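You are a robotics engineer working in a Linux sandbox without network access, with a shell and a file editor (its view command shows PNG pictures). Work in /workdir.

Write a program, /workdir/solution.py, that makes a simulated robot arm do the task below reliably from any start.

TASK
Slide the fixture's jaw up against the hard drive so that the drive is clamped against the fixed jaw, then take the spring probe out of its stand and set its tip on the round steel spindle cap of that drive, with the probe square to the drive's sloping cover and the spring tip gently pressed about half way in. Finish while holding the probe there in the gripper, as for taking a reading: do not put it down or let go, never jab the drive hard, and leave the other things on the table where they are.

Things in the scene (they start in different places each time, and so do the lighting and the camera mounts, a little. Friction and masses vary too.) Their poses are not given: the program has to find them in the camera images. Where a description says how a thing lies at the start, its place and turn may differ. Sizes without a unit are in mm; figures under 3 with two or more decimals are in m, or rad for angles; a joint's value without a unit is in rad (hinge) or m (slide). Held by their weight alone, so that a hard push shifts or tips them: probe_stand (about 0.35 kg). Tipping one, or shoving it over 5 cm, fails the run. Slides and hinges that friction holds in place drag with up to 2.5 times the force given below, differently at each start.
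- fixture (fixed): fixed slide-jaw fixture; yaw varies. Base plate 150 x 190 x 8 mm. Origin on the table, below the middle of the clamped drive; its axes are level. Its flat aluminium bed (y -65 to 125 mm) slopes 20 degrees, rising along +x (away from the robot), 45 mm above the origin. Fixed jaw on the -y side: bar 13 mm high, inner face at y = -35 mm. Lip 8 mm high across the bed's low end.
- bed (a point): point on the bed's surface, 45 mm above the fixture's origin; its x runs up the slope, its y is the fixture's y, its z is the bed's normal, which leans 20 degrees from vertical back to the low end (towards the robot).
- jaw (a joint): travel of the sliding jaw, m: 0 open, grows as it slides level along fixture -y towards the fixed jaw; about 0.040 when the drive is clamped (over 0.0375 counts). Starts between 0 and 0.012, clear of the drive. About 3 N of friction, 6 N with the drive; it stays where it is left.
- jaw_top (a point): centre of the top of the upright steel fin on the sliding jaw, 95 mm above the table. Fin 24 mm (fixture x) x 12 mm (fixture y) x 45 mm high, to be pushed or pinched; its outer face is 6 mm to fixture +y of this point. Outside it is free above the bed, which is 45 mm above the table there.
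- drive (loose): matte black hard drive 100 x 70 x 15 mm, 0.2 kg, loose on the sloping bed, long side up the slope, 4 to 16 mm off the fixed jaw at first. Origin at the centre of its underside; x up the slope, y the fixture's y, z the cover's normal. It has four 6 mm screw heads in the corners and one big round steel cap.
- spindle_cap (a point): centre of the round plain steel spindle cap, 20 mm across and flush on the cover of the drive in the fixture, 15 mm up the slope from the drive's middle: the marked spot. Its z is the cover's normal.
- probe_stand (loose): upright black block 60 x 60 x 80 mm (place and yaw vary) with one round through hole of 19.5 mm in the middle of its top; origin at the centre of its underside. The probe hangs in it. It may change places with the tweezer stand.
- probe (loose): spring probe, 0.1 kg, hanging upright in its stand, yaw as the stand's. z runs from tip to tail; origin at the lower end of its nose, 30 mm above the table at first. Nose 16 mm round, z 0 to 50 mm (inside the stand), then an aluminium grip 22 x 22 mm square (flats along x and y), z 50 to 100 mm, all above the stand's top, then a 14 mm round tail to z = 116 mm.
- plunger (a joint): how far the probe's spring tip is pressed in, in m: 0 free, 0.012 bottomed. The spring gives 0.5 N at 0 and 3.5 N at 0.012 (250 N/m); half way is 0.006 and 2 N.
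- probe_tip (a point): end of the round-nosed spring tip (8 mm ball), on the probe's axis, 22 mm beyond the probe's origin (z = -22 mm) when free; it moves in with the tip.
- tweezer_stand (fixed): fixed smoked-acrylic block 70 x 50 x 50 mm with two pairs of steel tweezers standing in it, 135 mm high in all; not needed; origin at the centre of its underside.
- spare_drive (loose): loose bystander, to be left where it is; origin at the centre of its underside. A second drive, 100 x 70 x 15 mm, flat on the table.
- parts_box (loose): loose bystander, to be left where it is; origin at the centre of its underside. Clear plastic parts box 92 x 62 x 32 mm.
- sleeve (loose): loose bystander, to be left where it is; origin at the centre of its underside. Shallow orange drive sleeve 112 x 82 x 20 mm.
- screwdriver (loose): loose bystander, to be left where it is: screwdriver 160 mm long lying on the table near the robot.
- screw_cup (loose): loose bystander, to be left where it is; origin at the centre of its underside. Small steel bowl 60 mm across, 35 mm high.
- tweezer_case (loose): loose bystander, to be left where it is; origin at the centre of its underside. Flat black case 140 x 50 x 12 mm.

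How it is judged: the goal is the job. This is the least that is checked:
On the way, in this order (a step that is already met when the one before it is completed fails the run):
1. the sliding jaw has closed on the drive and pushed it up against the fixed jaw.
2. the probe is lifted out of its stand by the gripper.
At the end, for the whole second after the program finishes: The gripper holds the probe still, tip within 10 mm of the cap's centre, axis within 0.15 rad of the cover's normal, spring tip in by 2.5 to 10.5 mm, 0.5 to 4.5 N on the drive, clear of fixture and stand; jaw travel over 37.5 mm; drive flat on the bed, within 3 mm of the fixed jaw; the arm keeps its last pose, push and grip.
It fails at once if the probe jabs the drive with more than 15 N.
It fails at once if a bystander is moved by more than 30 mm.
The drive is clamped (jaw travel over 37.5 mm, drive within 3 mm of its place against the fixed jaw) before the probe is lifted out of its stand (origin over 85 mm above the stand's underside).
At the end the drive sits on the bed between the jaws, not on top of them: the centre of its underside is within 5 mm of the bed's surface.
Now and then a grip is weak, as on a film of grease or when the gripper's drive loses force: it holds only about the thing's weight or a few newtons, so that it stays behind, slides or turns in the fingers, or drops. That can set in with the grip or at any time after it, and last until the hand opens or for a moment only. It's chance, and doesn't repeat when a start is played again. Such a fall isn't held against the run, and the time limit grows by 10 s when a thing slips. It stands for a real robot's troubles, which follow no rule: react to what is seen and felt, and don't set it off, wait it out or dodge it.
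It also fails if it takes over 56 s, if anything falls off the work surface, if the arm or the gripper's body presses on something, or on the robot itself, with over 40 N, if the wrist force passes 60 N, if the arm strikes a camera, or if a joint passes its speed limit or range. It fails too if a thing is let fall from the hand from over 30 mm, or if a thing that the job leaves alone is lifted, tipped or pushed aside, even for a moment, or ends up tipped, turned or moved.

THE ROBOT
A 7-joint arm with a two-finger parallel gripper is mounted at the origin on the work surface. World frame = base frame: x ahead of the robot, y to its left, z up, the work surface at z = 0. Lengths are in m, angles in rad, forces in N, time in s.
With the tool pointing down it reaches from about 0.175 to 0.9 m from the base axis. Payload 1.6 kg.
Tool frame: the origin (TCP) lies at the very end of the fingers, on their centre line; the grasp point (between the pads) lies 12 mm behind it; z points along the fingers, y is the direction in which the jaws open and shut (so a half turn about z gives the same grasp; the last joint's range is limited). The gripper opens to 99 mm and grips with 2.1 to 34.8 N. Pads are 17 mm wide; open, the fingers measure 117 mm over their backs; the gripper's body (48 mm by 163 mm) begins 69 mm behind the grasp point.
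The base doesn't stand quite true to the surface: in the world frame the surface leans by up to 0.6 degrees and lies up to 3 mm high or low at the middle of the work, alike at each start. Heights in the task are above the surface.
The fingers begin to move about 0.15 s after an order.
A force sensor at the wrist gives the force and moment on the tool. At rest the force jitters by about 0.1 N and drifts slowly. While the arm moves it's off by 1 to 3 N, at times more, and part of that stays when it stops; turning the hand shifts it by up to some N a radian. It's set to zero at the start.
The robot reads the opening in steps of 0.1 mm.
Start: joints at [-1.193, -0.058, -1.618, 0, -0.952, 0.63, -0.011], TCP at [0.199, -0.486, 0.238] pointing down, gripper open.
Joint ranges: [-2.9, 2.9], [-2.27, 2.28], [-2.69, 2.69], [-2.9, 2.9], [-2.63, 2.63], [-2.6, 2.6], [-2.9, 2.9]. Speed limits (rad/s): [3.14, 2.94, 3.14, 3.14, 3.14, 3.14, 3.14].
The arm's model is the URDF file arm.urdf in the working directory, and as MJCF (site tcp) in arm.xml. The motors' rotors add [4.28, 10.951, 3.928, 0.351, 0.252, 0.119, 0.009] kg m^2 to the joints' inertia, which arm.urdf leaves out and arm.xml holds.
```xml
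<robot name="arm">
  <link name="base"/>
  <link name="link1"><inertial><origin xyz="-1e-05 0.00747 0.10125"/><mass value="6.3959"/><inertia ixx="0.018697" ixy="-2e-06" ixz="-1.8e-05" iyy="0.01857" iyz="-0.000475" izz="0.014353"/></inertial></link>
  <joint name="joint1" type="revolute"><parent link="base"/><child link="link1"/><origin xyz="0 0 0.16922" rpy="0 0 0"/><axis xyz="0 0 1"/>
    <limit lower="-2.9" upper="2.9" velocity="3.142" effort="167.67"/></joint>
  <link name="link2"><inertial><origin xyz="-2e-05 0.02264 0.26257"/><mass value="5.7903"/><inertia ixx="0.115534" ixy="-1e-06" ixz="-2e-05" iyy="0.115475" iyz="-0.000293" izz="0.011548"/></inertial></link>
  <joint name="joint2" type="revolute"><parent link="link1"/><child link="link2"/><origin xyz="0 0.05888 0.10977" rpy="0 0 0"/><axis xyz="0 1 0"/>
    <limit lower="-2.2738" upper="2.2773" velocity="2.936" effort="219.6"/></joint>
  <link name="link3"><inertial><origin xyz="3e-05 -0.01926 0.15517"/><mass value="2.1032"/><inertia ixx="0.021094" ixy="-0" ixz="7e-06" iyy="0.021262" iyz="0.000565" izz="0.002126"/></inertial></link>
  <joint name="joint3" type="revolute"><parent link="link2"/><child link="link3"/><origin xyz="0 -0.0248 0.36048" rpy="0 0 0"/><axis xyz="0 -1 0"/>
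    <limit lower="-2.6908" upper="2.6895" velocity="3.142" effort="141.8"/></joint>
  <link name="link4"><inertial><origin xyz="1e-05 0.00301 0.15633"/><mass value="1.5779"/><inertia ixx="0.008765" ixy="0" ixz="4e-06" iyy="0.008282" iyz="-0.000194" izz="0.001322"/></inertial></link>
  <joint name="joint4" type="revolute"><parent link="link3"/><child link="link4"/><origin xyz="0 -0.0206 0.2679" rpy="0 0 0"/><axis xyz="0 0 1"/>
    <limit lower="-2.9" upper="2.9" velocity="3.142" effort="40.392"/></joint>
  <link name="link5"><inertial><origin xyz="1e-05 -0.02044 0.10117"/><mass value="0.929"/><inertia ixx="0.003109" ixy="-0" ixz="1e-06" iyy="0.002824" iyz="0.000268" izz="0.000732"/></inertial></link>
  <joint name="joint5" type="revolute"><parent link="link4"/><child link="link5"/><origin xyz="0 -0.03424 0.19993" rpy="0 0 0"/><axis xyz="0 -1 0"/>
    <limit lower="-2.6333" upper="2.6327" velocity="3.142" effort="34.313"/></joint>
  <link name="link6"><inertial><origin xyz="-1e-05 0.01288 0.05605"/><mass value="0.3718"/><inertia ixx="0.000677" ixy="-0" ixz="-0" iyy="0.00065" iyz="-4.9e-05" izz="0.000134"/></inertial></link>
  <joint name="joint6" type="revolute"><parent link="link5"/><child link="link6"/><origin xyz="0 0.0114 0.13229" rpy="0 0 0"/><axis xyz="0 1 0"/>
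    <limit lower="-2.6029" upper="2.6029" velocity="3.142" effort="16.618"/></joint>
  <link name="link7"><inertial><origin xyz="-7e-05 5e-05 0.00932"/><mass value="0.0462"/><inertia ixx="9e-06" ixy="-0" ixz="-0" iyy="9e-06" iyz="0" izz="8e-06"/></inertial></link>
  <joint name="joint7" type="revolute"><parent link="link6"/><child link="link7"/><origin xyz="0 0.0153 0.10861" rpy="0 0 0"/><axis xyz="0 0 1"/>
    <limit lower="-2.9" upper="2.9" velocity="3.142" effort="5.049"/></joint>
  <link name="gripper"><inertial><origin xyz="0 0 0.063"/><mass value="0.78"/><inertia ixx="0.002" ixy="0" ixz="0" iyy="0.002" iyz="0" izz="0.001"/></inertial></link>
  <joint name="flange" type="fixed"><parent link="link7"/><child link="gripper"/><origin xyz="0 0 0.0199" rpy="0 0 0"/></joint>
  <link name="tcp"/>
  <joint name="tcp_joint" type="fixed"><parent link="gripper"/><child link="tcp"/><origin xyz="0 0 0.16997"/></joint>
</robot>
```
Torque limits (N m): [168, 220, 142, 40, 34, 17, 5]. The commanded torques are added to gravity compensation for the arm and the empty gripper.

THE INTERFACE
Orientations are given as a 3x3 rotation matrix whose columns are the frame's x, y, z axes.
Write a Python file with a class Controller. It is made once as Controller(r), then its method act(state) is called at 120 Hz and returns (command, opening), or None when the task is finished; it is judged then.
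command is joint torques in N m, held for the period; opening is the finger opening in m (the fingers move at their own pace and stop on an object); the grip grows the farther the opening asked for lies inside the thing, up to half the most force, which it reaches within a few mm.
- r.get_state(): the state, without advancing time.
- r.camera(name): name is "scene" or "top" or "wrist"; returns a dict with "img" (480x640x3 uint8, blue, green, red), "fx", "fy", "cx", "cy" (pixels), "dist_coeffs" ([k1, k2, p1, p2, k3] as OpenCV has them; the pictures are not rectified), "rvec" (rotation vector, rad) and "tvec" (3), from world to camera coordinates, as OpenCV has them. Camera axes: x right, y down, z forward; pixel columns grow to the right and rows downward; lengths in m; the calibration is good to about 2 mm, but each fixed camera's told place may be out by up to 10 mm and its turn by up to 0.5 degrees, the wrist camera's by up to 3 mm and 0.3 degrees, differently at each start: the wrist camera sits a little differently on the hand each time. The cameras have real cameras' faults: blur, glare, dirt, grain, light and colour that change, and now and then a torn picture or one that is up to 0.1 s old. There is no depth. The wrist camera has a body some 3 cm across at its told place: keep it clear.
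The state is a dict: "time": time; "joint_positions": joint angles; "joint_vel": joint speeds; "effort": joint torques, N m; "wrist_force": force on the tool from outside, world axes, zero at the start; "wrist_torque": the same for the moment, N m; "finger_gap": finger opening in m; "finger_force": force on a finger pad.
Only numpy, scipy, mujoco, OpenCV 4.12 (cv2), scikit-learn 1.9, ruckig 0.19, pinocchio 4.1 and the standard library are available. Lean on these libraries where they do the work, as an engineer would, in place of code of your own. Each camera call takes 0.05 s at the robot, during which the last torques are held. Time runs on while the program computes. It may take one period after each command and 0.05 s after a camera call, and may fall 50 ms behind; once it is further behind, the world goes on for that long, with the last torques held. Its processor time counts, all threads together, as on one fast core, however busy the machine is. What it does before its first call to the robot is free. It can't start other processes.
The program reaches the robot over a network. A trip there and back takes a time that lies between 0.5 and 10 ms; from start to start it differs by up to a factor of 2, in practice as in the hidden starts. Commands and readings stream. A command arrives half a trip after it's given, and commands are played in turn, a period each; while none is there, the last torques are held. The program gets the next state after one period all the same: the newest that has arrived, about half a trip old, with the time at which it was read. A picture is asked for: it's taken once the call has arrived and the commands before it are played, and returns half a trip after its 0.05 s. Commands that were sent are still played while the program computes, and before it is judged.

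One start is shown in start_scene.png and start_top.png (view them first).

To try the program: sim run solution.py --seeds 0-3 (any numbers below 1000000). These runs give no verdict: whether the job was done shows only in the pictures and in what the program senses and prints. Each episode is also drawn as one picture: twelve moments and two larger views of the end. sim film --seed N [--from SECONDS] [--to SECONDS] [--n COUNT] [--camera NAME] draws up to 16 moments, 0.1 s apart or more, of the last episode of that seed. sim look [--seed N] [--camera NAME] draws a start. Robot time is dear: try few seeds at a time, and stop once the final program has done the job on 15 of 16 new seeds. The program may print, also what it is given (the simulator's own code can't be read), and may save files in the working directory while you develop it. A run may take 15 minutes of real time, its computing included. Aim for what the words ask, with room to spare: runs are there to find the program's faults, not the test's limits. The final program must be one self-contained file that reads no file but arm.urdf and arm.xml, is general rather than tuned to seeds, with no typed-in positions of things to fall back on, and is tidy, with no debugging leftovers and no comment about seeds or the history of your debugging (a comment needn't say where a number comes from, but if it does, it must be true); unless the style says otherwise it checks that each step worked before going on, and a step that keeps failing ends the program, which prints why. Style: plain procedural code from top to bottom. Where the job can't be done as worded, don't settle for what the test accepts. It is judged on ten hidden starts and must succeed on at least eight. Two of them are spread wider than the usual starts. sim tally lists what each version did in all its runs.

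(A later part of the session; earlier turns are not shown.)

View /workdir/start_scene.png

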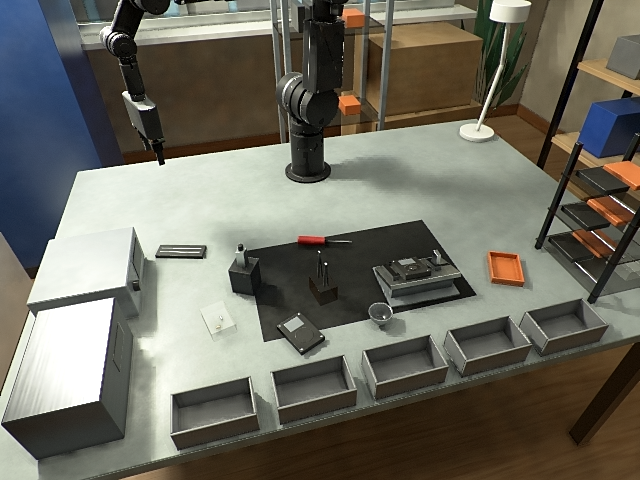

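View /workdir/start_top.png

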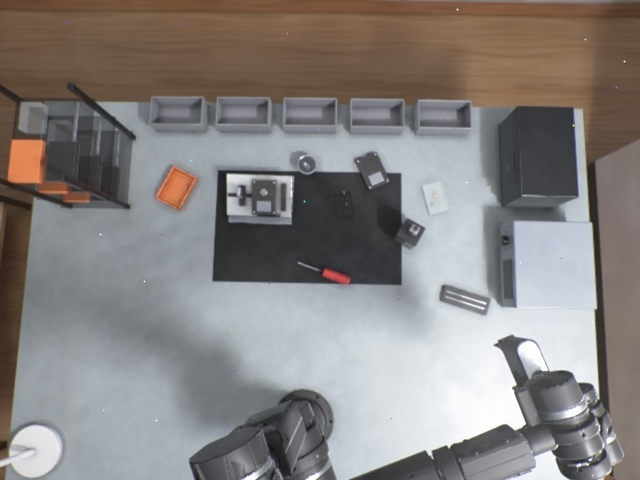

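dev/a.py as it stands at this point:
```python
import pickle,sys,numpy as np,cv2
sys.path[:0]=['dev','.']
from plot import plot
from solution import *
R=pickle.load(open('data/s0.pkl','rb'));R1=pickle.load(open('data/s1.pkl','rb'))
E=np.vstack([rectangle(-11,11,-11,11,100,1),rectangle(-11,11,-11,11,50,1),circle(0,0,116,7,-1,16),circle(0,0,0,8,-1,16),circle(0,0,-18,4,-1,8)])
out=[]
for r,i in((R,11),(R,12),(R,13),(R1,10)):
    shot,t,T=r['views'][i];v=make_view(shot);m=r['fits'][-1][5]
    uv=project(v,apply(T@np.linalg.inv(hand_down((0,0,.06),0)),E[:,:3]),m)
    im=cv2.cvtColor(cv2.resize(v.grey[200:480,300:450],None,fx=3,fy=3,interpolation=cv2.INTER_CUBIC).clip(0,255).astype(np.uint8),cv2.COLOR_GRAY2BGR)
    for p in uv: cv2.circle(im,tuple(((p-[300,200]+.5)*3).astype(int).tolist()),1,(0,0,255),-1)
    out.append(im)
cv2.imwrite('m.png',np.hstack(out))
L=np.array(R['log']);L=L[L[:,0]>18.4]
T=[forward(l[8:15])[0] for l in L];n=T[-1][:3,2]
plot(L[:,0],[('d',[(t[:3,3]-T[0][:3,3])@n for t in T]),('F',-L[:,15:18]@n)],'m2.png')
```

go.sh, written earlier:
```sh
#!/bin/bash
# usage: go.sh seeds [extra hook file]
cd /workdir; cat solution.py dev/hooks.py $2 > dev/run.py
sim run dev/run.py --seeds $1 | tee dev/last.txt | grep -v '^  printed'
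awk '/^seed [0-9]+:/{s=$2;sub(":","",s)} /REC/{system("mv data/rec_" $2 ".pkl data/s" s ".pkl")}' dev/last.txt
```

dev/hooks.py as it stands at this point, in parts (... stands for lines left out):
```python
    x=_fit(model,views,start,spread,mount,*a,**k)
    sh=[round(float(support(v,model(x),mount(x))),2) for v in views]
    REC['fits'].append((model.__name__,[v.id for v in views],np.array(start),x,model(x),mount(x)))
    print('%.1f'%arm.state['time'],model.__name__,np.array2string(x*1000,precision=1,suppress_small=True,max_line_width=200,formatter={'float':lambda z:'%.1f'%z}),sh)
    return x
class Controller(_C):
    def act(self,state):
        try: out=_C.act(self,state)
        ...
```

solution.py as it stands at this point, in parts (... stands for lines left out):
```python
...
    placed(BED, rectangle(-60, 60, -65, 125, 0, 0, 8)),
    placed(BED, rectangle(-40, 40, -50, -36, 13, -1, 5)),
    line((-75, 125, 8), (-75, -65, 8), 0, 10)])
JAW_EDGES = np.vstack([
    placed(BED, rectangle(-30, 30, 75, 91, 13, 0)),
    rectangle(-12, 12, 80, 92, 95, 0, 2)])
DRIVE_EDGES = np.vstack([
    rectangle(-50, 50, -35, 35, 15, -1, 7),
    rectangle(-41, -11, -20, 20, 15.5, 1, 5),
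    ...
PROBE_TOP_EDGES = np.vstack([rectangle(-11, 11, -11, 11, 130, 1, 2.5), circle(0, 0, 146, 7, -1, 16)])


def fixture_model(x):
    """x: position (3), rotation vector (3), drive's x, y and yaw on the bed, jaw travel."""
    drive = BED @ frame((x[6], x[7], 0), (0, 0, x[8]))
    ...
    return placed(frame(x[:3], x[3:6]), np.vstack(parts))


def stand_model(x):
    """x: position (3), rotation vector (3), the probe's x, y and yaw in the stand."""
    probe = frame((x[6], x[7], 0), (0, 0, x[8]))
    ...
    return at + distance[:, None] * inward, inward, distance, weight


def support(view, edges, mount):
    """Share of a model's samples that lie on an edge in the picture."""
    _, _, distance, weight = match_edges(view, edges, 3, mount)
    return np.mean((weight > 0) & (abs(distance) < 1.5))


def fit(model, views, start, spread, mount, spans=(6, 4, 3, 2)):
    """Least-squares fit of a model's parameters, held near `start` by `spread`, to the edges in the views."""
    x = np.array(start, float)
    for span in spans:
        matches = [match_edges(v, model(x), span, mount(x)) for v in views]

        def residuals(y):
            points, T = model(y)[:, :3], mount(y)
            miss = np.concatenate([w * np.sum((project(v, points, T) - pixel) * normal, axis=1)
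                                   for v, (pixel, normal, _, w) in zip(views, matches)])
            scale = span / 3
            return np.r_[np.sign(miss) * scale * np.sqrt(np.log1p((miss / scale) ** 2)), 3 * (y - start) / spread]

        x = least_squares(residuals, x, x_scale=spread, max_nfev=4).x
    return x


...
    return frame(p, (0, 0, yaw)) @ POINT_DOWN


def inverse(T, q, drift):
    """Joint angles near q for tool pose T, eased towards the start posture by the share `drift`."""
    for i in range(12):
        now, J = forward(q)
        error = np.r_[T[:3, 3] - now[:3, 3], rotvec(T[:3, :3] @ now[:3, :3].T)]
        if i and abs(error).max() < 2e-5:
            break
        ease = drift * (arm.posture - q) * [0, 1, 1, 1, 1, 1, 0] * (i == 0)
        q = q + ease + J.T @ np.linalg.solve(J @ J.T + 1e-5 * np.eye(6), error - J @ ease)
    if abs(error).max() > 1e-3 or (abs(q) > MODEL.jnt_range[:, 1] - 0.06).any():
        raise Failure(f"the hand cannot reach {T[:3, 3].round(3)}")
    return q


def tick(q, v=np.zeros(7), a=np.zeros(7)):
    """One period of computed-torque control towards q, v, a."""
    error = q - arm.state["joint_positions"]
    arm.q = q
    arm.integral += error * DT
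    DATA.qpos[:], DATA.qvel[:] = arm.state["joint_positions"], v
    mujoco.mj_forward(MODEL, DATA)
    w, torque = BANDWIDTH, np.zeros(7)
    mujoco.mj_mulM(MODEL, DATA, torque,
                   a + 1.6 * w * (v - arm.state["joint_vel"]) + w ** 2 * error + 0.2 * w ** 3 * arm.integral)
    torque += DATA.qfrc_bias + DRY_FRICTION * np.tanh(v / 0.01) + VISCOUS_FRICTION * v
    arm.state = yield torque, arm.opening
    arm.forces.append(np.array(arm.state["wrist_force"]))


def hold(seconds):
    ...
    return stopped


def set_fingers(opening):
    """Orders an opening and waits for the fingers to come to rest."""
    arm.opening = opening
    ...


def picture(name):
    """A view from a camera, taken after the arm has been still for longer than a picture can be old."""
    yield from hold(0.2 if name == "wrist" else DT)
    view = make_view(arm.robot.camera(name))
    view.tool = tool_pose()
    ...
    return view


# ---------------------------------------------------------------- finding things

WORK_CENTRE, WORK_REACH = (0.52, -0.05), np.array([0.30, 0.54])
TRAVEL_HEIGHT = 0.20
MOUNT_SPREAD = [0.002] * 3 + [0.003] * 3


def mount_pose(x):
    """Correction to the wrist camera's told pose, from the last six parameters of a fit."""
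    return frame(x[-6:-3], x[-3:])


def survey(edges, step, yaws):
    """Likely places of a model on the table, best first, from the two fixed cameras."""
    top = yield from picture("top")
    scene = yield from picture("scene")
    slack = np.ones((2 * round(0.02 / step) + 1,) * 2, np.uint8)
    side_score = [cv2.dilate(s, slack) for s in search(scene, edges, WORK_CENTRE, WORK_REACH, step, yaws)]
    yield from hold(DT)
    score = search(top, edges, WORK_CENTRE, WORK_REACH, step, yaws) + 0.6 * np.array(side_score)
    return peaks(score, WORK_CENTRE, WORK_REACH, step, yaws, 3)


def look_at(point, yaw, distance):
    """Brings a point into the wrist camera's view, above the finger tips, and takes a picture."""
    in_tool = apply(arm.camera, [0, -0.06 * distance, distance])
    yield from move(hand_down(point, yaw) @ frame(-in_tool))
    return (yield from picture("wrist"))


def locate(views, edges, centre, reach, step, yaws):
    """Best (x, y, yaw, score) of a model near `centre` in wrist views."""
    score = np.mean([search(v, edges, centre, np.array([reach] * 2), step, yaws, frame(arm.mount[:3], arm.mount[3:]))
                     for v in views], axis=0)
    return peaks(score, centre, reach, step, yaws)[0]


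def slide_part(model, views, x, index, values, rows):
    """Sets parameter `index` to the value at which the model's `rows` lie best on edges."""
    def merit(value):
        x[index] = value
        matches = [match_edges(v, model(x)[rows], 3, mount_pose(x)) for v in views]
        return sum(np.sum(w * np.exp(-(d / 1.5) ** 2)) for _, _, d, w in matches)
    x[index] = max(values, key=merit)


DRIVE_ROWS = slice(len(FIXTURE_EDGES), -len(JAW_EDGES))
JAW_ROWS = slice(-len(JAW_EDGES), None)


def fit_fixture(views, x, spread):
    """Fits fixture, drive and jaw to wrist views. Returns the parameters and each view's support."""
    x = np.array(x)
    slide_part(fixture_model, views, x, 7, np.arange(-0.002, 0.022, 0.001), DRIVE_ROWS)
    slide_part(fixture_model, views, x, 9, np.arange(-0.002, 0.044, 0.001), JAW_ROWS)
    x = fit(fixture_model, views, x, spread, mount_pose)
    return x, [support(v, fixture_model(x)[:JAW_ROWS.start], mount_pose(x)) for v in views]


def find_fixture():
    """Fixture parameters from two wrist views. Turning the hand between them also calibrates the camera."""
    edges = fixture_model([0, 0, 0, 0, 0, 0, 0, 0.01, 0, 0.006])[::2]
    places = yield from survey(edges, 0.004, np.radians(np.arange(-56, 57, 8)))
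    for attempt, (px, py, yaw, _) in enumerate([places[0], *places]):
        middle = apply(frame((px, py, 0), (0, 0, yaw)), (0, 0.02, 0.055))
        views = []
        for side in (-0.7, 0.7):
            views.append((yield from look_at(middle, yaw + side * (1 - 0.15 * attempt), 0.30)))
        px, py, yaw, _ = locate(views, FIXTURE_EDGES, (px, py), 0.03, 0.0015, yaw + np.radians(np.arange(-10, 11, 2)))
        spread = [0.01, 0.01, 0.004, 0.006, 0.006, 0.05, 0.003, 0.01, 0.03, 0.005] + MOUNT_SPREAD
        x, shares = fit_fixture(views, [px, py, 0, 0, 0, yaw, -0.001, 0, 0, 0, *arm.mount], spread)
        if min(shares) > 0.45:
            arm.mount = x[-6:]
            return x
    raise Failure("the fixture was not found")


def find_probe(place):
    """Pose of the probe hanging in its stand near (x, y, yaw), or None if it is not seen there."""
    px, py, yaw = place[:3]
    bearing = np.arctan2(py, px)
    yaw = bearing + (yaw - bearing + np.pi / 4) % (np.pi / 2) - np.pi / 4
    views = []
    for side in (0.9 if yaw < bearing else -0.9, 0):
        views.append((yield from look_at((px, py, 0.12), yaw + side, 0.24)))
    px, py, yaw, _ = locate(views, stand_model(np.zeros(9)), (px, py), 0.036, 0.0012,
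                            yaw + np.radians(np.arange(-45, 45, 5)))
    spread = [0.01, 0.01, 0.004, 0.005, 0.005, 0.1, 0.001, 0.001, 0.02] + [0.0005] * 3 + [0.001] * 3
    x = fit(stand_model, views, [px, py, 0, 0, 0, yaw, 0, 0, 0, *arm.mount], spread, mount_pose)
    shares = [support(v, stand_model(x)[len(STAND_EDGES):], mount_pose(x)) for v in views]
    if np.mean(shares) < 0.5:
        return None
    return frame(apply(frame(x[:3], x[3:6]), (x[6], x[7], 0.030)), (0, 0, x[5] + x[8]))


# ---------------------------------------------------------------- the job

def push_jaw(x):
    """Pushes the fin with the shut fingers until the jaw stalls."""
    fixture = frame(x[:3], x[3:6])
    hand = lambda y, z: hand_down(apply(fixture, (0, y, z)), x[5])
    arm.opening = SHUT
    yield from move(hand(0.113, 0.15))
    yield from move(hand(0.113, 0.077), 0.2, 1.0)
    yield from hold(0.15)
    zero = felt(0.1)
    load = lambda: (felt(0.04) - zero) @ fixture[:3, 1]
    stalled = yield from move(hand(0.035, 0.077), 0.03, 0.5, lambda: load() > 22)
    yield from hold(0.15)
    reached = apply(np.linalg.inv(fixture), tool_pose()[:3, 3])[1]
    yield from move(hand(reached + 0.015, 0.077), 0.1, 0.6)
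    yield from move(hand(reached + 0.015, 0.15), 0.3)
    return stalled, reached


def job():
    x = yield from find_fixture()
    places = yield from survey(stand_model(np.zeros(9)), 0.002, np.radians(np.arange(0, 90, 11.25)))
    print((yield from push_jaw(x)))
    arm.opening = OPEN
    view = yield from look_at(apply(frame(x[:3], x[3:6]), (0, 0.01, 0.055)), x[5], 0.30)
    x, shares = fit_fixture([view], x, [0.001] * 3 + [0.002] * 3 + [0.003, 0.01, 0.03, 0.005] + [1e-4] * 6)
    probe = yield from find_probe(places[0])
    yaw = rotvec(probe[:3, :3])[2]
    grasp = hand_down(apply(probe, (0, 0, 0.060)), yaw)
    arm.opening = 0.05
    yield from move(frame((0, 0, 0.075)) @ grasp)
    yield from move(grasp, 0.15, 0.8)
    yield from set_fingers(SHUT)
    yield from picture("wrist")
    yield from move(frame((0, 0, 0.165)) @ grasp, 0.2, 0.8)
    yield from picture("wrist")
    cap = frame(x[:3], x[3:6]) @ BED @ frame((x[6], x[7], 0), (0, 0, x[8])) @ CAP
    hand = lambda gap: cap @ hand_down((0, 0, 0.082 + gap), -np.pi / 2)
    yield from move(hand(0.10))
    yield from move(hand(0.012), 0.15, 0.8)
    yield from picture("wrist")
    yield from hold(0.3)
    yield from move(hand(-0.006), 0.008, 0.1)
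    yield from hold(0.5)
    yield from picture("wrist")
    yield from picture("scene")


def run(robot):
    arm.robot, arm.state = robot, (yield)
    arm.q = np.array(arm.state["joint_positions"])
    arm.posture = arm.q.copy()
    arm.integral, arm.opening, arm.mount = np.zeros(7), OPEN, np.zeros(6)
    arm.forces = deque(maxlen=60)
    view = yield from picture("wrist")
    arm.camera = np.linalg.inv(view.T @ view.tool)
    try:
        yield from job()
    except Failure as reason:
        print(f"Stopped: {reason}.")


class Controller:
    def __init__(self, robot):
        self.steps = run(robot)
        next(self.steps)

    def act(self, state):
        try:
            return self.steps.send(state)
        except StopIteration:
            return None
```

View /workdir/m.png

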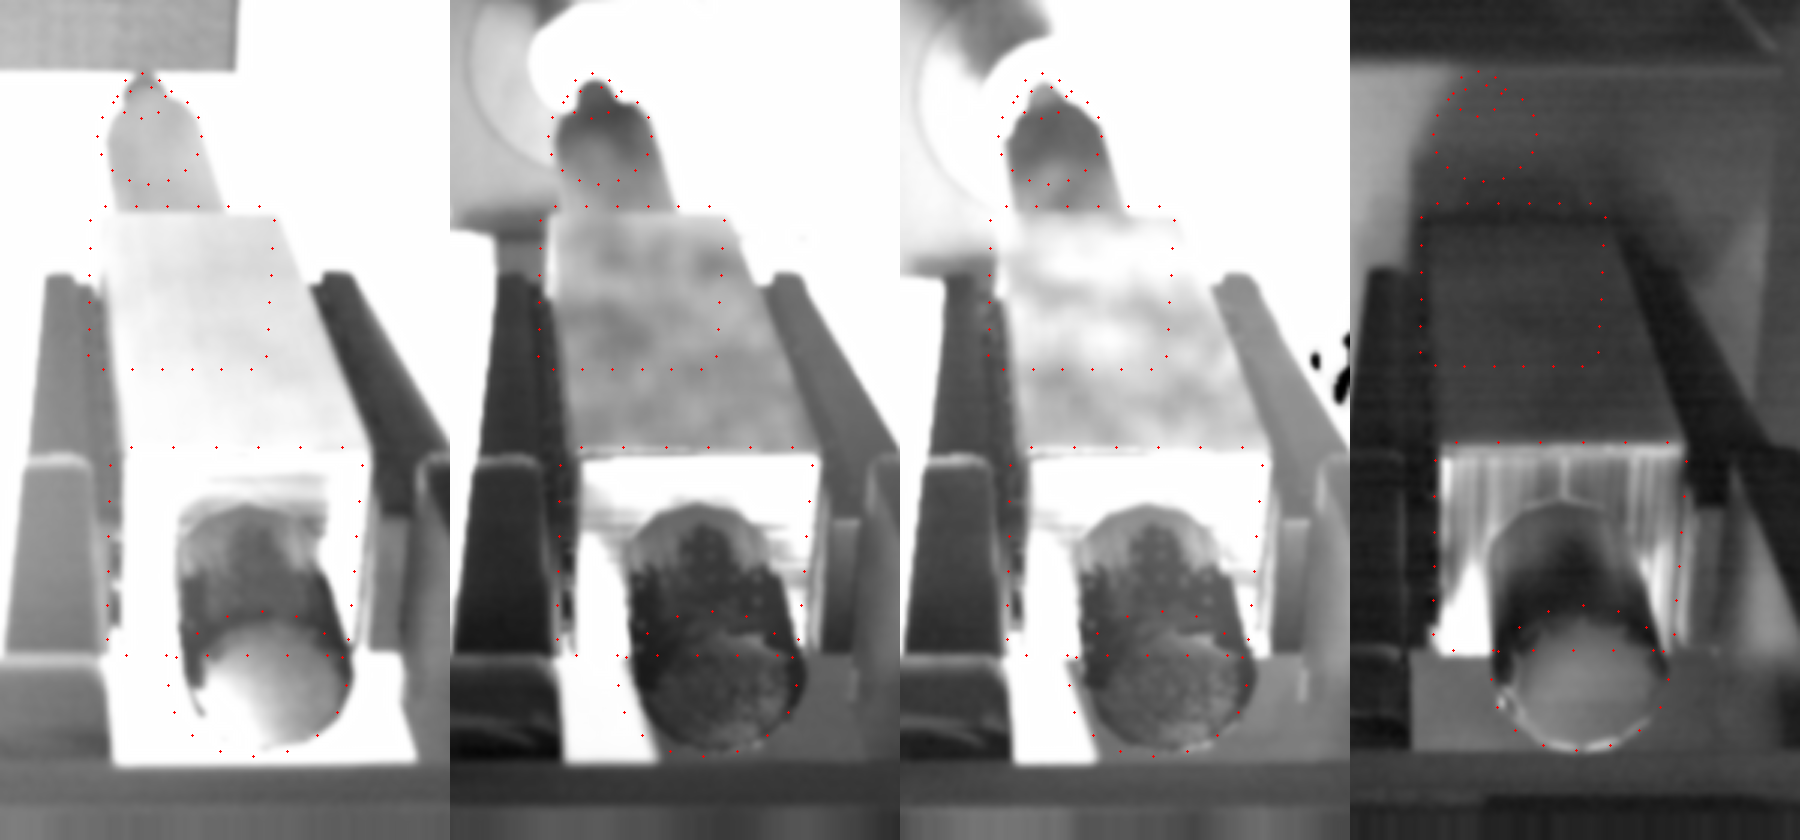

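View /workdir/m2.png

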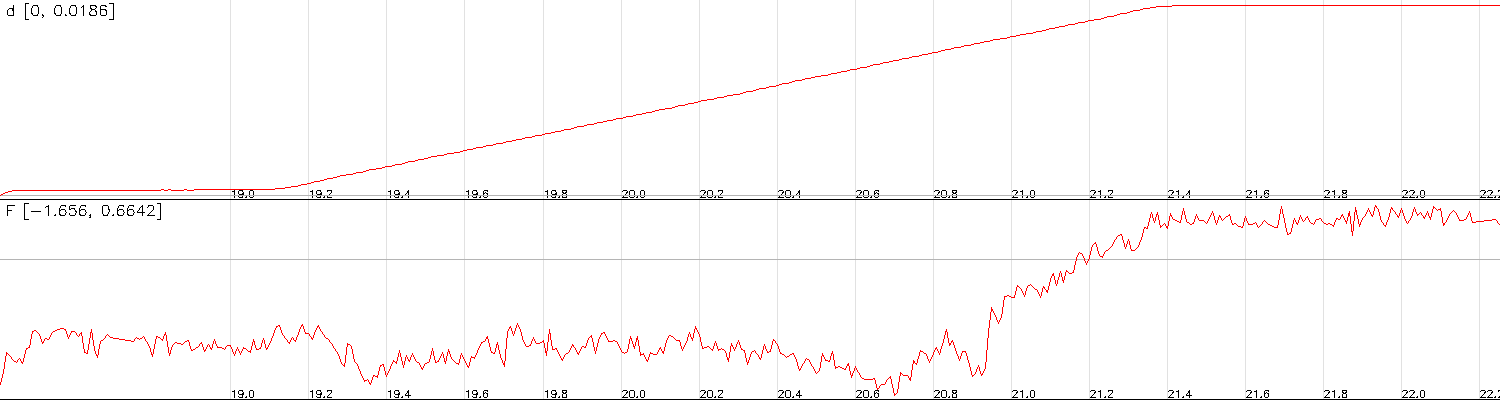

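```bash
cd /workdir; cat > dev/edit1.py <<'E'
s=open('solution.py').read()
def rep(a,b):
    global s
    assert s.count(a)==1,(s.count(a),a); s=s.replace(a,b)
def between(a,b,new):
    global s
    i=s.index(a);j=s.index(b,i);s=s[:i]+new+s[j:]
between('JAW_EDGES = np','DRIVE_EDGES = np','')
between('def fixture_model','def stand_model','''def probe_edges(elevation):
    """The probe seen from its +x side, by a camera that is `elevation` towards the tail."""
    ball = placed(frame((0, 0, -0.018), (0, np.pi / 2 - elevation, 0)), circle(0, 0, 0, 4, 0, 12))
    rims = np.vstack([ball, circle(0, 0, 0, 8, 0, 20), circle(0, 0, 100, 7, 0, 20), circle(0, 0, 116, 7, 0, 20)])
    parts = [rims[rims[:, 0] > -1e-6]]
    for side in (-1, 1):
        parts += [line((11, 11 * side, 50), (11, 11 * side, 100), 0, 5),
                  line((11, -11, 75 + 25 * side), (11, 11, 75 + 25 * side), 0, 1.5),
                  line((0, 8 * side, 0), (0, 8 * side, 48 - 22 * max(0, elevation)), 0, 4),
                  line((0, 7 * side, 100), (0, 7 * side, 116), 0, 4)]
    if elevation > 0.6:
        parts += [line((-11, -11, 100), (11, -11, 100), 1), line((11, 11, 100), (-11, 11, 100), 1)]
    return np.vstack(parts)


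LYING = frame((0.060, 0, 0.011), (0, -np.pi / 2, 0))
LYING_EDGES = placed(LYING, probe_edges(0))


def drive_on_fixture(x):
    return BED @ frame((x[6], x[7], 0), (0, 0, x[8]))


def fixture_model(x):
    """x: position (3), rotation vector (3), the drive's x, y and yaw on the bed."""
    return placed(frame(x[:3], x[3:6]), np.vstack([FIXTURE_EDGES, placed(drive_on_fixture(x), DRIVE_EDGES)]))


def lying_pose(x):
    """x: position (3), yaw of the direction from tail to tip, dip of the tip, roll."""
    return frame(x[:3], (0, 0, x[3])) @ frame(turn=(x[5], x[4], 0))


def lying_model(x):
    return placed(lying_pose(x), LYING_EDGES)


''')
between('def support(','def fit(','''def support(view, edges, mount):
    """Share of a model's samples that lie on an edge in the picture."""
    _, _, distance, weight = match_edges(view, edges, 3, mount)
    return np.mean((weight > 0) & (abs(distance) < 1.5))


def agreement(view, edges, poses, mount):
    """How well the picture's edges follow a model, for each of many poses of it."""
    gy, gx = np.gradient(cv2.GaussianBlur(view.grey, (0, 0), 0.8))
    slope = np.dstack([gx, gy]) / np.sqrt(gx * gx + gy * gy + np.float32(view.faint ** 2 / 2))[..., None]
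    P = (view.K @ (mount @ view.T)[:3] @ poses).astype(np.float32)
    edges = edges.astype(np.float32)
    h, t = P[..., :3] @ edges[:, :3].T + P[..., 3:], P[..., :3] @ edges[:, 3:6].T
    u, v = h[:, 0] / h[:, 2], h[:, 1] / h[:, 2]
    tu, tv = t[:, 0] - u * t[:, 2], t[:, 1] - v * t[:, 2]
    g = cv2.remap(slope, u, v, cv2.INTER_LINEAR)
    across, along = g[..., 0] * tv - g[..., 1] * tu, g[..., 0] * tu + g[..., 1] * tv
    return np.mean((across ** 2 - along ** 2) / (tu * tu + tv * tv), axis=1)


''')
between('def inverse(','def tick(','''def inverse(T, q, drift):
    """Joint angles near q for tool pose T, eased towards the start posture by the share `drift`."""
    for i in range(40):
        now, J = forward(q)
        error = np.r_[T[:3, 3] - now[:3, 3], rotvec(T[:3, :3] @ now[:3, :3].T)]
        if i and abs(error).max() < 2e-5:
            break
        ease = drift * (arm.posture - q) * [0, 1, 1, 1, 1, 1, 0] * (i == 0)
        step = ease + J.T @ np.linalg.solve(J @ J.T + 1e-5 * np.eye(6), error - J @ ease)
        q = q + step / max(1, abs(step).max() / 0.3)
    if abs(error).max() > 1e-3 or (abs(q) > MODEL.jnt_range[:, 1] - 0.06).any():
        raise Failure(f"the hand cannot reach {T[:3, 3].round(3)}")
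    return q


def joints_for(T):
    """Joint angles like the start posture for tool pose T, or None if there are none."""
    q = arm.posture.copy()
    q[0] = np.arctan2(T[1, 3], T[0, 3])
    turn = forward(q)[0][:3, :3].T @ T[:3, :3]
    q[6] += np.arctan2(turn[1, 0] - turn[0, 1], turn[0, 0] + turn[1, 1])
    try:
        return inverse(T, q, 0)
    except Failure:
        return None


''')
between('def plan(','def set_fingers','''def follow(path, length, speed, acceleration, until):
    """Runs along a joint path. Brakes early, and returns True, once until() is true."""
    steepest = abs(path(np.linspace(0, length, 30), 1)).max() + 1e-6
    profile, now, then = ruckig.Ruckig(1, DT), ruckig.InputParameter(1), ruckig.OutputParameter(1)
    now.current_position, now.target_position = [0.0], [length]
    now.max_velocity = [min(speed, JOINT_SPEED / steepest)]
    now.max_acceleration = [min(acceleration, JOINT_ACCELERATION / steepest)]
    now.max_jerk = [10 * now.max_acceleration[0]]
    stopped, result = False, ruckig.Result.Working
    while result == ruckig.Result.Working:
        if until and not stopped and until():
            stopped, now.control_interface = True, ruckig.ControlInterface.Velocity
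        result = profile.update(now, then)
        then.pass_to_input(now)
        s, v, a = then.new_position[0], then.new_velocity[0], then.new_acceleration[0]
        yield from tick(path(s), path(s, 1) * v, path(s, 1) * a + path(s, 2) * v * v)
    return stopped


def move(target, speed=0.6, acceleration=1.5, until=None):
    """Moves the tool in a straight line."""
    start = goal_pose()
    shift, turn = target[:3, 3] - start[:3, 3], rotvec(start[:3, :3].T @ target[:3, :3])
    length = max(np.linalg.norm(shift), 0.1 * np.linalg.norm(turn), 1e-4)
    shares = np.linspace(0, 1, 3 + int(length / 0.03))
    path = [arm.q]
    for s in shares[1:]:
        waypoint = frame(s * shift) @ start @ frame(turn=s * turn)
        path.append(inverse(waypoint, path[-1], 3 * length * shares[1]))
    return (yield from follow(CubicSpline(shares * length, path), length, speed, acceleration, until))


def swing(q, until=None):
    """Moves straight in joint space: for large turns of the hand, well above the table."""
    length = max(np.linalg.norm(forward(q)[0][:3, 3] - goal_pose()[:3, 3]), 0.05)
    return (yield from follow(CubicSpline([0, length], [arm.q, q]), length, 0.6, 1.5, until))


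def rise(height, speed=0.3, until=None):
    """Moves the tool straight up to `height`, if it is lower."""
    pose = goal_pose()
    return (yield from move(frame((0, 0, max(0, height - pose[2, 3]))) @ pose, speed, 1.2, until))


''')
rep('''    yield from hold(0.2 if name == "wrist" else DT)''','''    yield from hold(0.15 if name == "wrist" else DT)''')
rep('''"""A view from a camera, taken after the arm has been still for longer than a picture can be old."""''','''"""A view from a camera. For the wrist camera the arm first rests for longer than a picture can be old."""''')
between('# ---------------------------------------------------------------- finding things','class Controller','''# ---------------------------------------------------------------- finding things

WORK_CENTRE, WORK_REACH = (0.52, -0.05), np.array([0.30, 0.54])
TRAVEL_HEIGHT = 0.20
CARRY_HEIGHT = 0.25


def mount_pose(x):
    """Correction to the wrist camera's told pose, from the last six parameters of a fit."""
    return frame(x[-6:-3], x[-3:])


def fixed_views():
    return (yield from picture("top")), (yield from picture("scene"))


def survey(views, edges, step, yaws):
    """Score of a model over the whole table, from the two fixed cameras, which may disagree a little."""
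    slack = np.ones((2 * round(0.02 / step) + 1,) * 2, np.uint8)
    top, scene = [search(v, edges, WORK_CENTRE, WORK_REACH, step, yaws) for v in views]
    return top + 0.5 * np.array([cv2.dilate(s, slack) for s in scene])


def likely_places(views, edges, step, yaws):
    return peaks(survey(views, edges, step, yaws), WORK_CENTRE, WORK_REACH, step, yaws, 3)


def look_at(point, yaw, distance):
    """Brings a point into the wrist camera's view, above the finger tips, and takes a picture."""
    in_tool = apply(arm.camera, [0, -0.06 * distance, distance])
    arm.opening = OPEN
    yield from move(hand_down(point, yaw) @ frame(-in_tool))
    return (yield from picture("wrist"))


def locate(views, edges, centre, reach, step, yaws):
    """Best (x, y, yaw, score) of a model near `centre` in wrist views."""
    scores = [search(v, edges, centre, np.array([reach] * 2), step, yaws, mount_pose(arm.mount)) for v in views]
    return peaks(np.mean(scores, axis=0), centre, reach, step, yaws)[0]


def fit_fixture(views, x, spread):
    """Fits fixture and drive to wrist views. Returns the parameters, or None if a view does not bear them out."""
    x = np.array(x)
    gaps = np.arange(-0.002, 0.024, 0.0005)
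    poses = np.array([frame(x[:3], x[3:6]) @ BED @ frame((x[6], y, 0)) for y in gaps])
    x[7] = gaps[np.argmax(sum(agreement(v, DRIVE_EDGES, poses, mount_pose(x)) for v in views))]
    x = fit(fixture_model, views, x, spread, mount_pose)
    return x if min(support(v, fixture_model(x), mount_pose(x)) for v in views) > 0.45 else None


def find_fixture(views):
    """Fixture parameters from two wrist views. Turning the hand between them also calibrates the camera."""
    edges = fixture_model([0, 0, 0, 0, 0, 0, 0, 0.01, 0])
    places = likely_places(views, edges[::2], 0.004, np.radians(np.arange(-56, 57, 8)))
    for (px, py, yaw, _), turn in zip([places[0], *places], (0.7, 0.35, 0.7, 0.7)):
        middle = apply(frame((px, py, 0), (0, 0, yaw)), (0, 0.02, 0.055))
        views = []
        for side in (-turn, turn):
            views.append((yield from look_at(middle, yaw + side, 0.305)))
        px, py, yaw, _ = locate(views, FIXTURE_EDGES, (px, py), 0.03, 0.0015, yaw + np.radians(np.arange(-10, 11, 2)))
        spread = [0.01, 0.01, 0.004, 0.006, 0.006, 0.05, 0.003, 0.01, 0.03] + [0.002] * 3 + [0.003] * 3
        x = fit_fixture(views, [px, py, 0, 0, 0, yaw, -0.002, 0, 0, *arm.mount], spread)
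        if x is not None:
            arm.mount = x[-6:]
            return x
    raise Failure("the fixture was not found")


def nearest_square_yaw(yaw, px, py):
    """Of four yaws a quarter turn apart, the one that turns the wrist least at (px, py)."""
    bearing = np.arctan2(py, px)
    return bearing + (yaw - bearing + np.pi / 4) % (np.pi / 2) - np.pi / 4


def find_hanging_probe(place, turn):
    """(x, y, yaw, z of the origin) of the probe hanging in a stand near `place`, or None if it is not seen there."""
    px, py = place[:2]
    yaw = nearest_square_yaw(place[2], px, py)
    views = []
    for side in (turn, 0):
        views.append((yield from look_at((px, py, 0.12), yaw + side, 0.245)))
    px, py, yaw, _ = locate(views, stand_model(np.zeros(9)), (px, py), 0.036, 0.0012,
                            yaw + np.radians(np.arange(-45, 45, 5)))
    spread = [0.01, 0.01, 0.004, 0.005, 0.005, 0.1, 0.001, 0.001, 0.05] + [0.0005] * 3 + [0.001] * 3
    x = fit(stand_model, views, [px, py, 0, 0, 0, yaw, 0, 0, 0, *arm.mount], spread, mount_pose)
    if np.mean([support(v, stand_model(x)[len(STAND_EDGES):], mount_pose(x)) for v in views]) < 0.55:
        return None
    px, py, pz = apply(frame(x[:3], x[3:6]), (x[6], x[7], 0.030))
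    return px, py, nearest_square_yaw(x[5] + x[8], px, py), pz


def find_fallen_probe(first_views):
    """Pose of a probe that has fallen: it lies where the fixed cameras now see one and saw none at first."""
    yield from swing(arm.posture)
    yield from hold(0.15)
    views = yield from fixed_views()
    step, yaws = 0.003, np.radians(np.arange(0, 360, 7.5))
    score = survey(views, LYING_EDGES[::2], step, yaws)
    yield from hold(0.1)
    score -= np.maximum(0, survey(first_views, LYING_EDGES[::2], step, yaws))
    for px, py, yaw, _ in peaks(score, WORK_CENTRE, WORK_REACH, step, yaws, 3):
        views = []
        for side in (-0.6, 0.6):
            views.append((yield from look_at((px, py, 0.02), np.arctan2(py, px) + side, 0.33)))
        yaws_near = yaw + np.radians(np.r_[-16:17:4, 164:197:4])
        found = []
        for z, dip in [(0, 0), (0.015, 0)] + [(z, dip) for z in (0.015, 0.03, 0.045, 0.06) for dip in (-0.3, 0.3)]:
            qx, qy, heading, merit = locate(views, lying_model([0, 0, z, 0, dip, 0]), (px, py), 0.04, 0.002, yaws_near)
            found.append((merit, [qx, qy, z, heading, dip, 0]))
            yield from hold(DT)
        x = fit(lying_model, views, max(found)[1], [0.01, 0.01, 0.01, 0.1, 0.15, 0.1], lambda _: mount_pose(arm.mount))
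        if np.mean([support(v, lying_model(x), mount_pose(arm.mount)) for v in views]) > 0.55:
            return lying_pose(x) @ LYING
    raise Failure("the probe fell and was not found again")


# ---------------------------------------------------------------- the probe in the hand
# A hold is (x, y, slide, pitch): the probe's offset across the fingers, the distance along it from its
# origin to the grasp point, and its turn about the grasp point (positive: nose towards the camera).

GRASP_POINT = 0.012
GRIP_WIDTH = 0.022
TIP_LENGTH = 0.022
FIRM_GRIP = 12.0


def held_pose(h):
    """Pose of the probe in the tool frame."""
    return frame((0, h[1], -GRASP_POINT), (0, -h[3], 0)) @ POINT_DOWN @ frame((h[0], 0, -h[2]))


def holding():
    return arm.state["finger_gap"] > 0.010


def holding_firmly():
    return abs(arm.state["finger_gap"] - GRIP_WIDTH) < 0.002 and arm.state["finger_force"] > FIRM_GRIP


def fit_hold(view, h):
    """The hold seen in a wrist view: h refined, unless a slid or turned probe fits clearly better."""
    view = SimpleNamespace(**{**vars(view), "T": view.T @ view.tool})
    mount = mount_pose(arm.mount)
    edges = probe_edges(1.05 - h[3])

    def held_model(g):
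        return placed(held_pose(g), edges)

    def refined(g):
        g = fit(held_model, [view], g, [0.001, 0.001, 0.002, 0.015], lambda _: mount, (4, 3, 2))
        return g, agreement(view, edges, held_pose(g)[None], mount)[0]

    near, near_merit = refined(h)
    turns = [(0, near[1], 0, h[3] + pitch) for pitch in np.arange(-0.3, 0.31, 0.025)]
    shifts = [(h[0] + x, 0, slide, 0) for x in np.arange(-0.003, 0.0031, 0.001) for slide in np.arange(0.05, 0.128, 0.0015)]
    poses = np.array([held_pose(g) for g in turns])[:, None] @ np.array([frame((x, 0, -z)) for x, _, z, _ in shifts])
    i, j = divmod(np.argmax(agreement(view, edges, poses.reshape(-1, 4, 4), mount)), len(shifts))
    far, far_merit = refined(np.add(turns[i], shifts[j]))
    if far_merit > max(near_merit + 0.08, 0.3):
        return far
    return near if near_merit > 0.25 else np.array(h)


def see_hold(h):
    return fit_hold((yield from picture("wrist")), h)


# ---------------------------------------------------------------- clamping the drive

PUSH_HEIGHT = 0.077
PUSH_START = 0.113
PUSH_END = 0.0595


def push_jaw(x, force):
    """Pushes the fin with the shut fingers. Returns the fixture y of the fingers where the jaw stalled, or None."""
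    fixture = frame(x[:3], x[3:6])

    def hand(y, z):
        return hand_down(apply(fixture, (0, y, z)), x[5])

    def stalled():
        return (felt(0.04) - zero) @ fixture[:3, 1] > force

    arm.opening = SHUT
    yield from move(hand(PUSH_START, 0.15))
    yield from hold(0.1)
    zero = felt(0.1)
    if (yield from move(hand(PUSH_START, PUSH_HEIGHT), 0.12, 1.0, lambda: felt(0.04)[2] - zero[2] > 8)):
        yield from rise(0.15)
        return None
    yield from hold(0.15)
    zero, unloaded = felt(0.1), arm.integral.copy()
    stopped = yield from move(hand(PUSH_END + 0.004, PUSH_HEIGHT), 0.04, 0.5, stalled)
    if not stopped:
        stopped = yield from move(hand(PUSH_END - 0.02, PUSH_HEIGHT), 0.012, 0.5, stalled)
    y = apply(np.linalg.inv(fixture), tool_pose()[:3, 3])[1]
    arm.integral = unloaded
    yield from move(hand(y + 0.010, PUSH_HEIGHT), 0.1, 0.8)
    yield from rise(0.15)
    return y if stopped else None


def clamp_drive(x):
    """Closes the jaw until it stalls at its place with the drive seen against the fixed jaw. Returns the cap's pose."""
    fixture = frame(x[:3], x[3:6])
    for force in (19, 24, 28):
        y = yield from push_jaw(x, force)
        for side in (0, -0.6, 0.6):
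            view = yield from look_at(apply(fixture, (0, 0.01, 0.055)), x[5] + side, 0.305)
            seen = fit_fixture([view], x, [0.001] * 3 + [0.002] * 3 + [0.003, 0.01, 0.03] + [1e-4] * 6)
            if seen is not None:
                break
        else:
            raise Failure("the drive was not seen after the push")
        if y is not None and y < PUSH_END + 0.002 and abs(seen[7]) < 0.002:
            return frame(seen[:3], seen[3:6]) @ drive_on_fixture(seen) @ CAP
    raise Failure("the jaw would not clamp the drive")


# ---------------------------------------------------------------- taking the probe

def lower_until_touch(target, speed, until=lambda: False):
    """Moves the tool towards `target`; returns True if it was stopped by something in the way."""
    yield from hold(0.1)
    zero = felt(0.1)
    return (yield from move(target, speed, 0.8, lambda: np.linalg.norm(felt(0.04) - zero) > 6 or until()))


def take_from_stand(place):
    """Grips the hanging probe and lifts it out. Returns the hold, or None after a grip that did not hold."""
    px, py, yaw, pz = place
    h = np.array([0, 0, 0.067, 0])
    grasp = frame((px, py, pz), (0, 0, yaw)) @ np.linalg.inv(held_pose(h))
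    arm.opening = 0.05
    yield from move(frame((0, 0, 0.08)) @ grasp)
    if not (yield from lower_until_touch(grasp, 0.1)):
        yield from set_fingers(SHUT)
        if holding_firmly():
            yield from rise(grasp[2, 3] + 0.035, 0.15, lambda: not holding_firmly())
            seen = yield from see_hold(h)
            if holding_firmly() and abs(seen[2] - h[2]) < 0.005:
                if not (yield from rise(CARRY_HEIGHT, 0.3, lambda: not holding_firmly())):
                    return seen
            if holding():
                yield from lower_until_touch(grasp, 0.06, lambda: not holding())
    print("The probe was not held firmly; letting go to grip it again.")
    yield from set_fingers(0.05)
    yield from rise(TRAVEL_HEIGHT)
    return None


def take_from_table(probe):
    """Grips the lying probe with the hand slanted, so that it can still be stood on the cap. Returns the hold or None."""
    for pitch, half_turn in ((1.1, 0), (-1.1, np.pi)):
        h = np.array([-0.005 * np.sign(pitch), 0, 0.070, pitch])
        grasp = probe @ frame(turn=(0, 0, np.sign(pitch) * np.pi / 2 - np.pi / 2)) @ np.linalg.inv(held_pose(h))
        above = joints_for(frame((0, 0, TRAVEL_HEIGHT)) @ grasp)
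        if above is not None and joints_for(grasp) is not None:
            break
    else:
        raise Failure("the fallen probe is out of reach")
    arm.opening = 0.04
    yield from swing(above)
    yield from lower_until_touch(grasp, 0.1)
    if goal_pose()[2, 3] < grasp[2, 3] + 0.004:
        yield from set_fingers(SHUT)
        if holding_firmly():
            yield from rise(grasp[2, 3] + 0.015, 0.1)
            h = yield from see_hold(h)
            if holding_firmly():
                yield from rise(CARRY_HEIGHT)
                return h
            yield from lower_until_touch(grasp, 0.05)
    print("The fallen probe was not held firmly; letting go to grip it again.")
    yield from set_fingers(0.04)
    yield from rise(TRAVEL_HEIGHT)
    return None


# ---------------------------------------------------------------- probing

SPRING_PRELOAD, SPRING_RATE, HALF_WAY = 0.5, 250.0, 0.006
CHECK_GAP = 0.035


def hand_on_cap(cap, h, gap):
    """Tool pose that stands the probe square to the cap, its free tip `gap` above it."""
    return cap @ frame((0, 0, TIP_LENGTH + gap)) @ np.linalg.inv(held_pose(h))


def tip_on_cap(cap, h):
    """The free tip's position in the cap's frame, and the probe's angle to the cap's normal."""
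    probe = np.linalg.inv(cap) @ tool_pose() @ held_pose(h)
    return apply(probe, (0, 0, -TIP_LENGTH)), np.arccos(min(1, probe[2, 2]))


def choose_turn(cap, h):
    """The cap's frame turned about its normal so that the hand is upright and the probe leans on a pad."""
    options = []
    for turn in np.radians(np.arange(0, 360, 30)):
        turned = cap @ frame(turn=(0, 0, turn))
        hand = hand_on_cap(turned, h, 0.12)
        q = joints_for(hand)
        if q is not None and joints_for(hand_on_cap(turned, h, -0.02)) is not None:
            options.append((np.arccos(-hand[2, 2]) + 0.8 * abs(turned[2, 0]) + 0.03 * abs(q[6] - arm.q[6]), turned, q))
    if not options:
        raise Failure("the cap is out of reach with the probe held like this")
    return min(options, key=lambda option: option[0])[1:]


def press(cap, h, zero):
    """Presses the spring half way in, by feel. Returns the force on the drive along its normal."""
    wanted = SPRING_PRELOAD + SPRING_RATE * HALF_WAY

    def load(seconds):
        return (felt(seconds) - zero) @ cap[:3, 2]

    def deeper(distance):
        return frame(-distance * cap[:3, 2]) @ goal_pose()

    for _ in range(6):
        yield from hold(0.3)
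        force = load(0.25)
        room = tip_on_cap(cap, h)[0][2] + 0.018
        if abs(force - wanted) < 0.25 or not holding() or (room < 0.001 and force < wanted):
            break
        if force < 0.9:
            yield from move(deeper(room), 0.010, 0.3, lambda: load(0.08) > wanted - 0.3 or not holding())
        else:
            yield from move(deeper(np.clip((wanted - force) / SPRING_RATE, -0.004, room)), 0.008, 0.3)
    yield from hold(0.1)
    return load(0.3)


def probe_cap(cap, h):
    """Carries the probe to the cap and presses it on. Returns False if the probe was lost on the way."""
    def lost():
        return not holding()

    def touched():
        return lost() or (felt(0.05) - zero) @ cap[:3, 2] > 2.5

    cap, above = choose_turn(cap, h)
    yield from swing(above, lost)
    for _ in range(4):
        if lost():
            return False
        if abs(arm.state["finger_gap"] - GRIP_WIDTH) > 0.003:
            h = np.array([h[0], h[1], max(h[2], 0.118), h[3]])
        yield from move(hand_on_cap(cap, h, CHECK_GAP), 0.25, 1.2, lost)
        h = yield from see_hold(h)
        zero = felt(0.1)
        if lost():
            return False
        if not (yield from move(hand_on_cap(cap, h, 0.007), 0.04, 0.6, touched)):
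            h = yield from see_hold(h)
            yield from hold(0.1)
            if tip_on_cap(cap, h)[0][2] > 0.003:
                zero = felt(0.2)
        force = yield from press(cap, h, zero)
        h = yield from see_hold(h)
        tip, angle = tip_on_cap(cap, h)
        off = np.hypot(tip[0], tip[1])
        print(f"Probe: {force:.1f} N, tip {off * 1000:.1f} mm from the cap's centre, {angle:.3f} rad off square.")
        if holding() and 1.3 < force < 2.8 and off < 0.005 and angle < 0.08:
            return True
        if holding():
            yield from move(frame(0.012 * cap[:3, 2]) @ goal_pose(), 0.05, 0.6)
    raise Failure("the probe could not be set on the cap")


# ---------------------------------------------------------------- the job

def job():
    first_views = yield from fixed_views()
    stands = likely_places(first_views, stand_model(np.zeros(9)), 0.002, np.radians(np.arange(0, 90, 11.25)))
    yield from hold(DT)
    fixture = yield from find_fixture(first_views)
    cap = yield from clamp_drive(fixture)

    for place, turn in zip([stands[0], *stands], (0.9, -0.9, 0.9, 0.9)):
        stand = yield from find_hanging_probe(place, turn)
        if stand:
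            break
    else:
        raise Failure("the probe was not found")

    for _ in range(5):
        if stand:
            h = yield from take_from_stand(stand)
        else:
            h = yield from take_from_table((yield from find_fallen_probe(first_views)))
        if h is not None:
            if (yield from probe_cap(cap, h)):
                return
            print("The probe slipped out of the hand; looking for it.")
            yield from rise(CARRY_HEIGHT)
            stand = None
        elif stand:
            stand = yield from find_hanging_probe(stand, 0.9)
    raise Failure("the probe keeps slipping out of the hand")


def run(robot):
    arm.robot, arm.state = robot, (yield)
    arm.q = np.array(arm.state["joint_positions"])
    arm.posture = arm.q.copy()
    arm.integral, arm.opening, arm.mount = np.zeros(7), OPEN, np.zeros(6)
    arm.forces = deque(maxlen=60)
    view = yield from picture("wrist")
    arm.camera = np.linalg.inv(view.T @ view.tool)
    try:
        yield from job()
    except Failure as reason:
        print(f"Stopped: {reason}.")


''')
rep("for pitch, half_turn in ((1.1, 0), (-1.1, np.pi)):","for pitch in (1.1, -1.1):")
open('solution.py','w').write(s)
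E
python3 dev/edit1.py
python3 - <<'E'
s=open('/workdir/dev/hooks.py').read()
s=s.replace("    print('%.1f'%arm","    if model.__name__=='held_model':\n        REC['fits'].pop();LAST.append(round(float(agreement(views[0],model(x),np.eye(4)[None],mount(x))[0]),2));return x\n    print('%.1f'%arm")
s=s.replace("class Controller(_C)","""LAST=[]
_fit_hold,_push,_press=fit_hold,push_jaw,press
def fit_hold(view,h):
    g=_fit_hold(view,h)
    REC['fits'].append(('hold',[view.id],np.array(h),g,placed(view.tool@held_pose(g),probe_edges(1.05-h[3])),mount_pose(arm.mount)))
    print('%.1f hold'%arm.state['time'],np.round(g*1000,1),LAST,'gap %.1f ff %.1f'%(arm.state['finger_gap']*1000,arm.state['finger_force']));LAST.clear();return g
def push_jaw(x,f):
    y=yield from _push(x,f);print('push',y);return y
def press(cap,h,zero):
    f=yield from _press(cap,h,zero);print('press depth by geometry %.1f'%(-1000*tip_on_cap(cap,h)[0][2]));return f
class Controller(_C)""")
open('/workdir/dev/hooks.py','w').write(s)
E
dev/go.sh 1-4
```

```text
seed 1: ran (23.12 s, 0.55 s of it while the program computed)
  peaks (forces smoothed over 0.04 s; joint_speed as a share of its limit): {'wrist_N': 20.36, 'joint_speed': 0.61}
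    4.0 fixture_model [633.0 188.9 -0.6 -0.4 0.1 316.8 -2.1 13.7 -0.5 -2.2 1.1 0.5 -1.0 -1.7 -0.2] [0.79, 0.81]
    push 0.059617697584254066
    10.0 fixture_model [633.0 189.0 -0.3 -0.3 0.2 316.9 -2.2 -0.2 -0.4 -2.2 1.1 0.5 -1.0 -1.7 -0.2] [0.73]
    12.4 stand_model [543.9 -166.7 -0.8 -0.5 -0.1 -201.3 -0.1 0.2 0.8 -2.3 1.2 0.5 -1.1 -1.8 -0.2] [0.79, 0.88]
    15.1 hold [-0.4 -0.1 67.2 -7.3] [0.53, 0.56] gap 21.9 ff 17.4
    18.0 hold [ -0.7  -0.   67.5 -10.6] [0.67, 0.68] gap 21.9 ff 17.4
    19.2 hold [ -0.9  -0.1  67.8 -10.6] [0.67, 0.65] gap 21.9 ff 17.4
    press depth by geometry 7.4
    21.8 hold [ -1.   -0.1  68.  -13.7] [0.63, 0.63] gap 21.9 ff 17.4
    Probe: 1.9 N, tip 0.6 mm from the cap's centre, 0.003 rad off square.
    REC 2fe2880a
seed 2: ran (23.3 s, 0.55 s of it while the program computed)
  peaks (forces smoothed over 0.04 s; joint_speed as a share of its limit): {'wrist_N': 21.18, 'joint_speed': 0.61}
    3.8 fixture_model [582.6 62.5 -0.9 -1.2 2.3 -287.8 -2.4 5.9 0.4 0.2 1.7 0.8 -1.4 0.3 0.1] [0.78, 0.79]
    push 0.05989323667542615
    9.8 fixture_model [582.7 62.6 -1.1 -1.3 2.5 -288.0 -2.6 -0.4 0.4 0.2 1.7 0.8 -1.4 0.3 0.1] [0.8]
    12.7 stand_model [451.0 -406.1 -0.8 -0.3 0.7 -83.5 0.2 0.3 -2.2 0.1 1.7 0.8 -1.5 0.2 0.1] [0.92, 0.91]
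    15.3 hold [-0.8  0.5 66.5 -6.6] [0.48, 0.52] gap 21.9 ff 17.4
    18.3 hold [-1.   0.2 67.3 -9.1] [0.62, 0.65] gap 21.9 ff 17.4
    19.4 hold [ -1.3   0.3  68.3 -12.3] [0.68, 0.68] gap 21.9 ff 17.4
    press depth by geometry 6.8
    21.9 hold [ -1.7   0.2  68.6 -14.4] [0.72, 0.73] gap 21.9 ff 17.4
    Probe: 1.9 N, tip 1.1 mm from the cap's centre, 0.005 rad off square.
    REC 63676c14
seed 3: ran (23.24 s, 0.61 s of it while the program computed)
  peaks (forces smoothed over 0.04 s; joint_speed as a share of its limit): {'wrist_N': 21.3, 'joint_speed': 0.61}
    3.7 fixture_model [492.8 61.3 0.5 0.3 2.9 56.9 -2.3 9.7 1.4 -0.8 0.1 -0.1 -0.5 -0.5 0.0] [0.79, 0.77]
    push 0.0599857930018523
    9.7 fixture_model [493.0 61.4 0.6 0.2 3.2 56.8 -2.7 -0.3 -1.2 -0.8 0.1 -0.1 -0.5 -0.5 0.0] [0.75]
    12.4 stand_model [542.0 -390.8 -1.0 -0.1 0.6 -84.3 0.2 -0.0 2.7 -0.8 0.2 -0.1 -0.7 -0.5 0.0] [0.94, 0.93]
    15.1 hold [ -0.5  -0.4  66.7 -11. ] [0.51, 0.54] gap 21.9 ff 17.4
    18.1 hold [ -0.8  -0.7  67.  -11.9] [0.53, 0.55] gap 21.9 ff 17.4
    19.3 hold [ -0.9  -0.7  67.2 -13.7] [0.56, 0.55] gap 21.9 ff 17.4
    press depth by geometry 7.0
    21.9 hold [ -1.1  -0.8  67.4 -15.3] [0.55, 0.53] gap 21.9 ff 17.4
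    Probe: 2.0 N, tip 0.6 mm from the cap's centre, 0.003 rad off square.
    REC 6c849f5d
seed 4: ran (26.45 s, 0.33 s of it while the program computed)
  peaks (forces smoothed over 0.04 s; joint_speed as a share of its limit): {'wrist_N': 32.18, 'joint_speed': 0.61}
    3.9 fixture_model [575.4 182.1 -1.3 -0.0 -0.8 -290.6 -1.8 -1.7 0.0 -0.5 -0.6 0.2 0.5 -0.3 -0.1] [0.44, 0.42]
    6.2 fixture_model [568.3 157.4 -2.5 -1.3 2.9 -286.9 -2.4 9.8 -4.3 -0.5 -0.4 0.5 -0.4 -0.0 0.1] [0.7, 0.66]
    push 0.056311120559746075
    12.4 fixture_model [568.3 157.2 -2.2 -1.2 3.1 -286.9 -2.7 -3.9 -5.1 -0.5 -0.4 0.5 -0.4 -0.0 0.1] [0.7]
    push 0.0562878125398687
    18.7 fixture_model [568.3 157.2 -2.2 -1.2 3.1 -286.9 -2.7 -3.9 -4.6 -0.5 -0.4 0.5 -0.4 -0.0 0.1] [0.7]
    push 0.05622272555717195
    25.1 fixture_model [568.0 156.7 -2.2 -1.2 2.9 -287.1 -2.5 -3.3 -5.0 -0.5 -0.4 0.5 -0.4 -0.0 0.1] [0.72]
    Stopped: the jaw would not clamp the drive.
    REC f3e42d45
seed 1 drawn, picture: /workdir/pics/film_32_1.png
seed 2 drawn, picture: /workdir/pics/film_32_2.png
seed 3 drawn, picture: /workdir/pics/film_32_3.png
seed 4 drawn, picture: /workdir/pics/film_32_4.png
4 run
```

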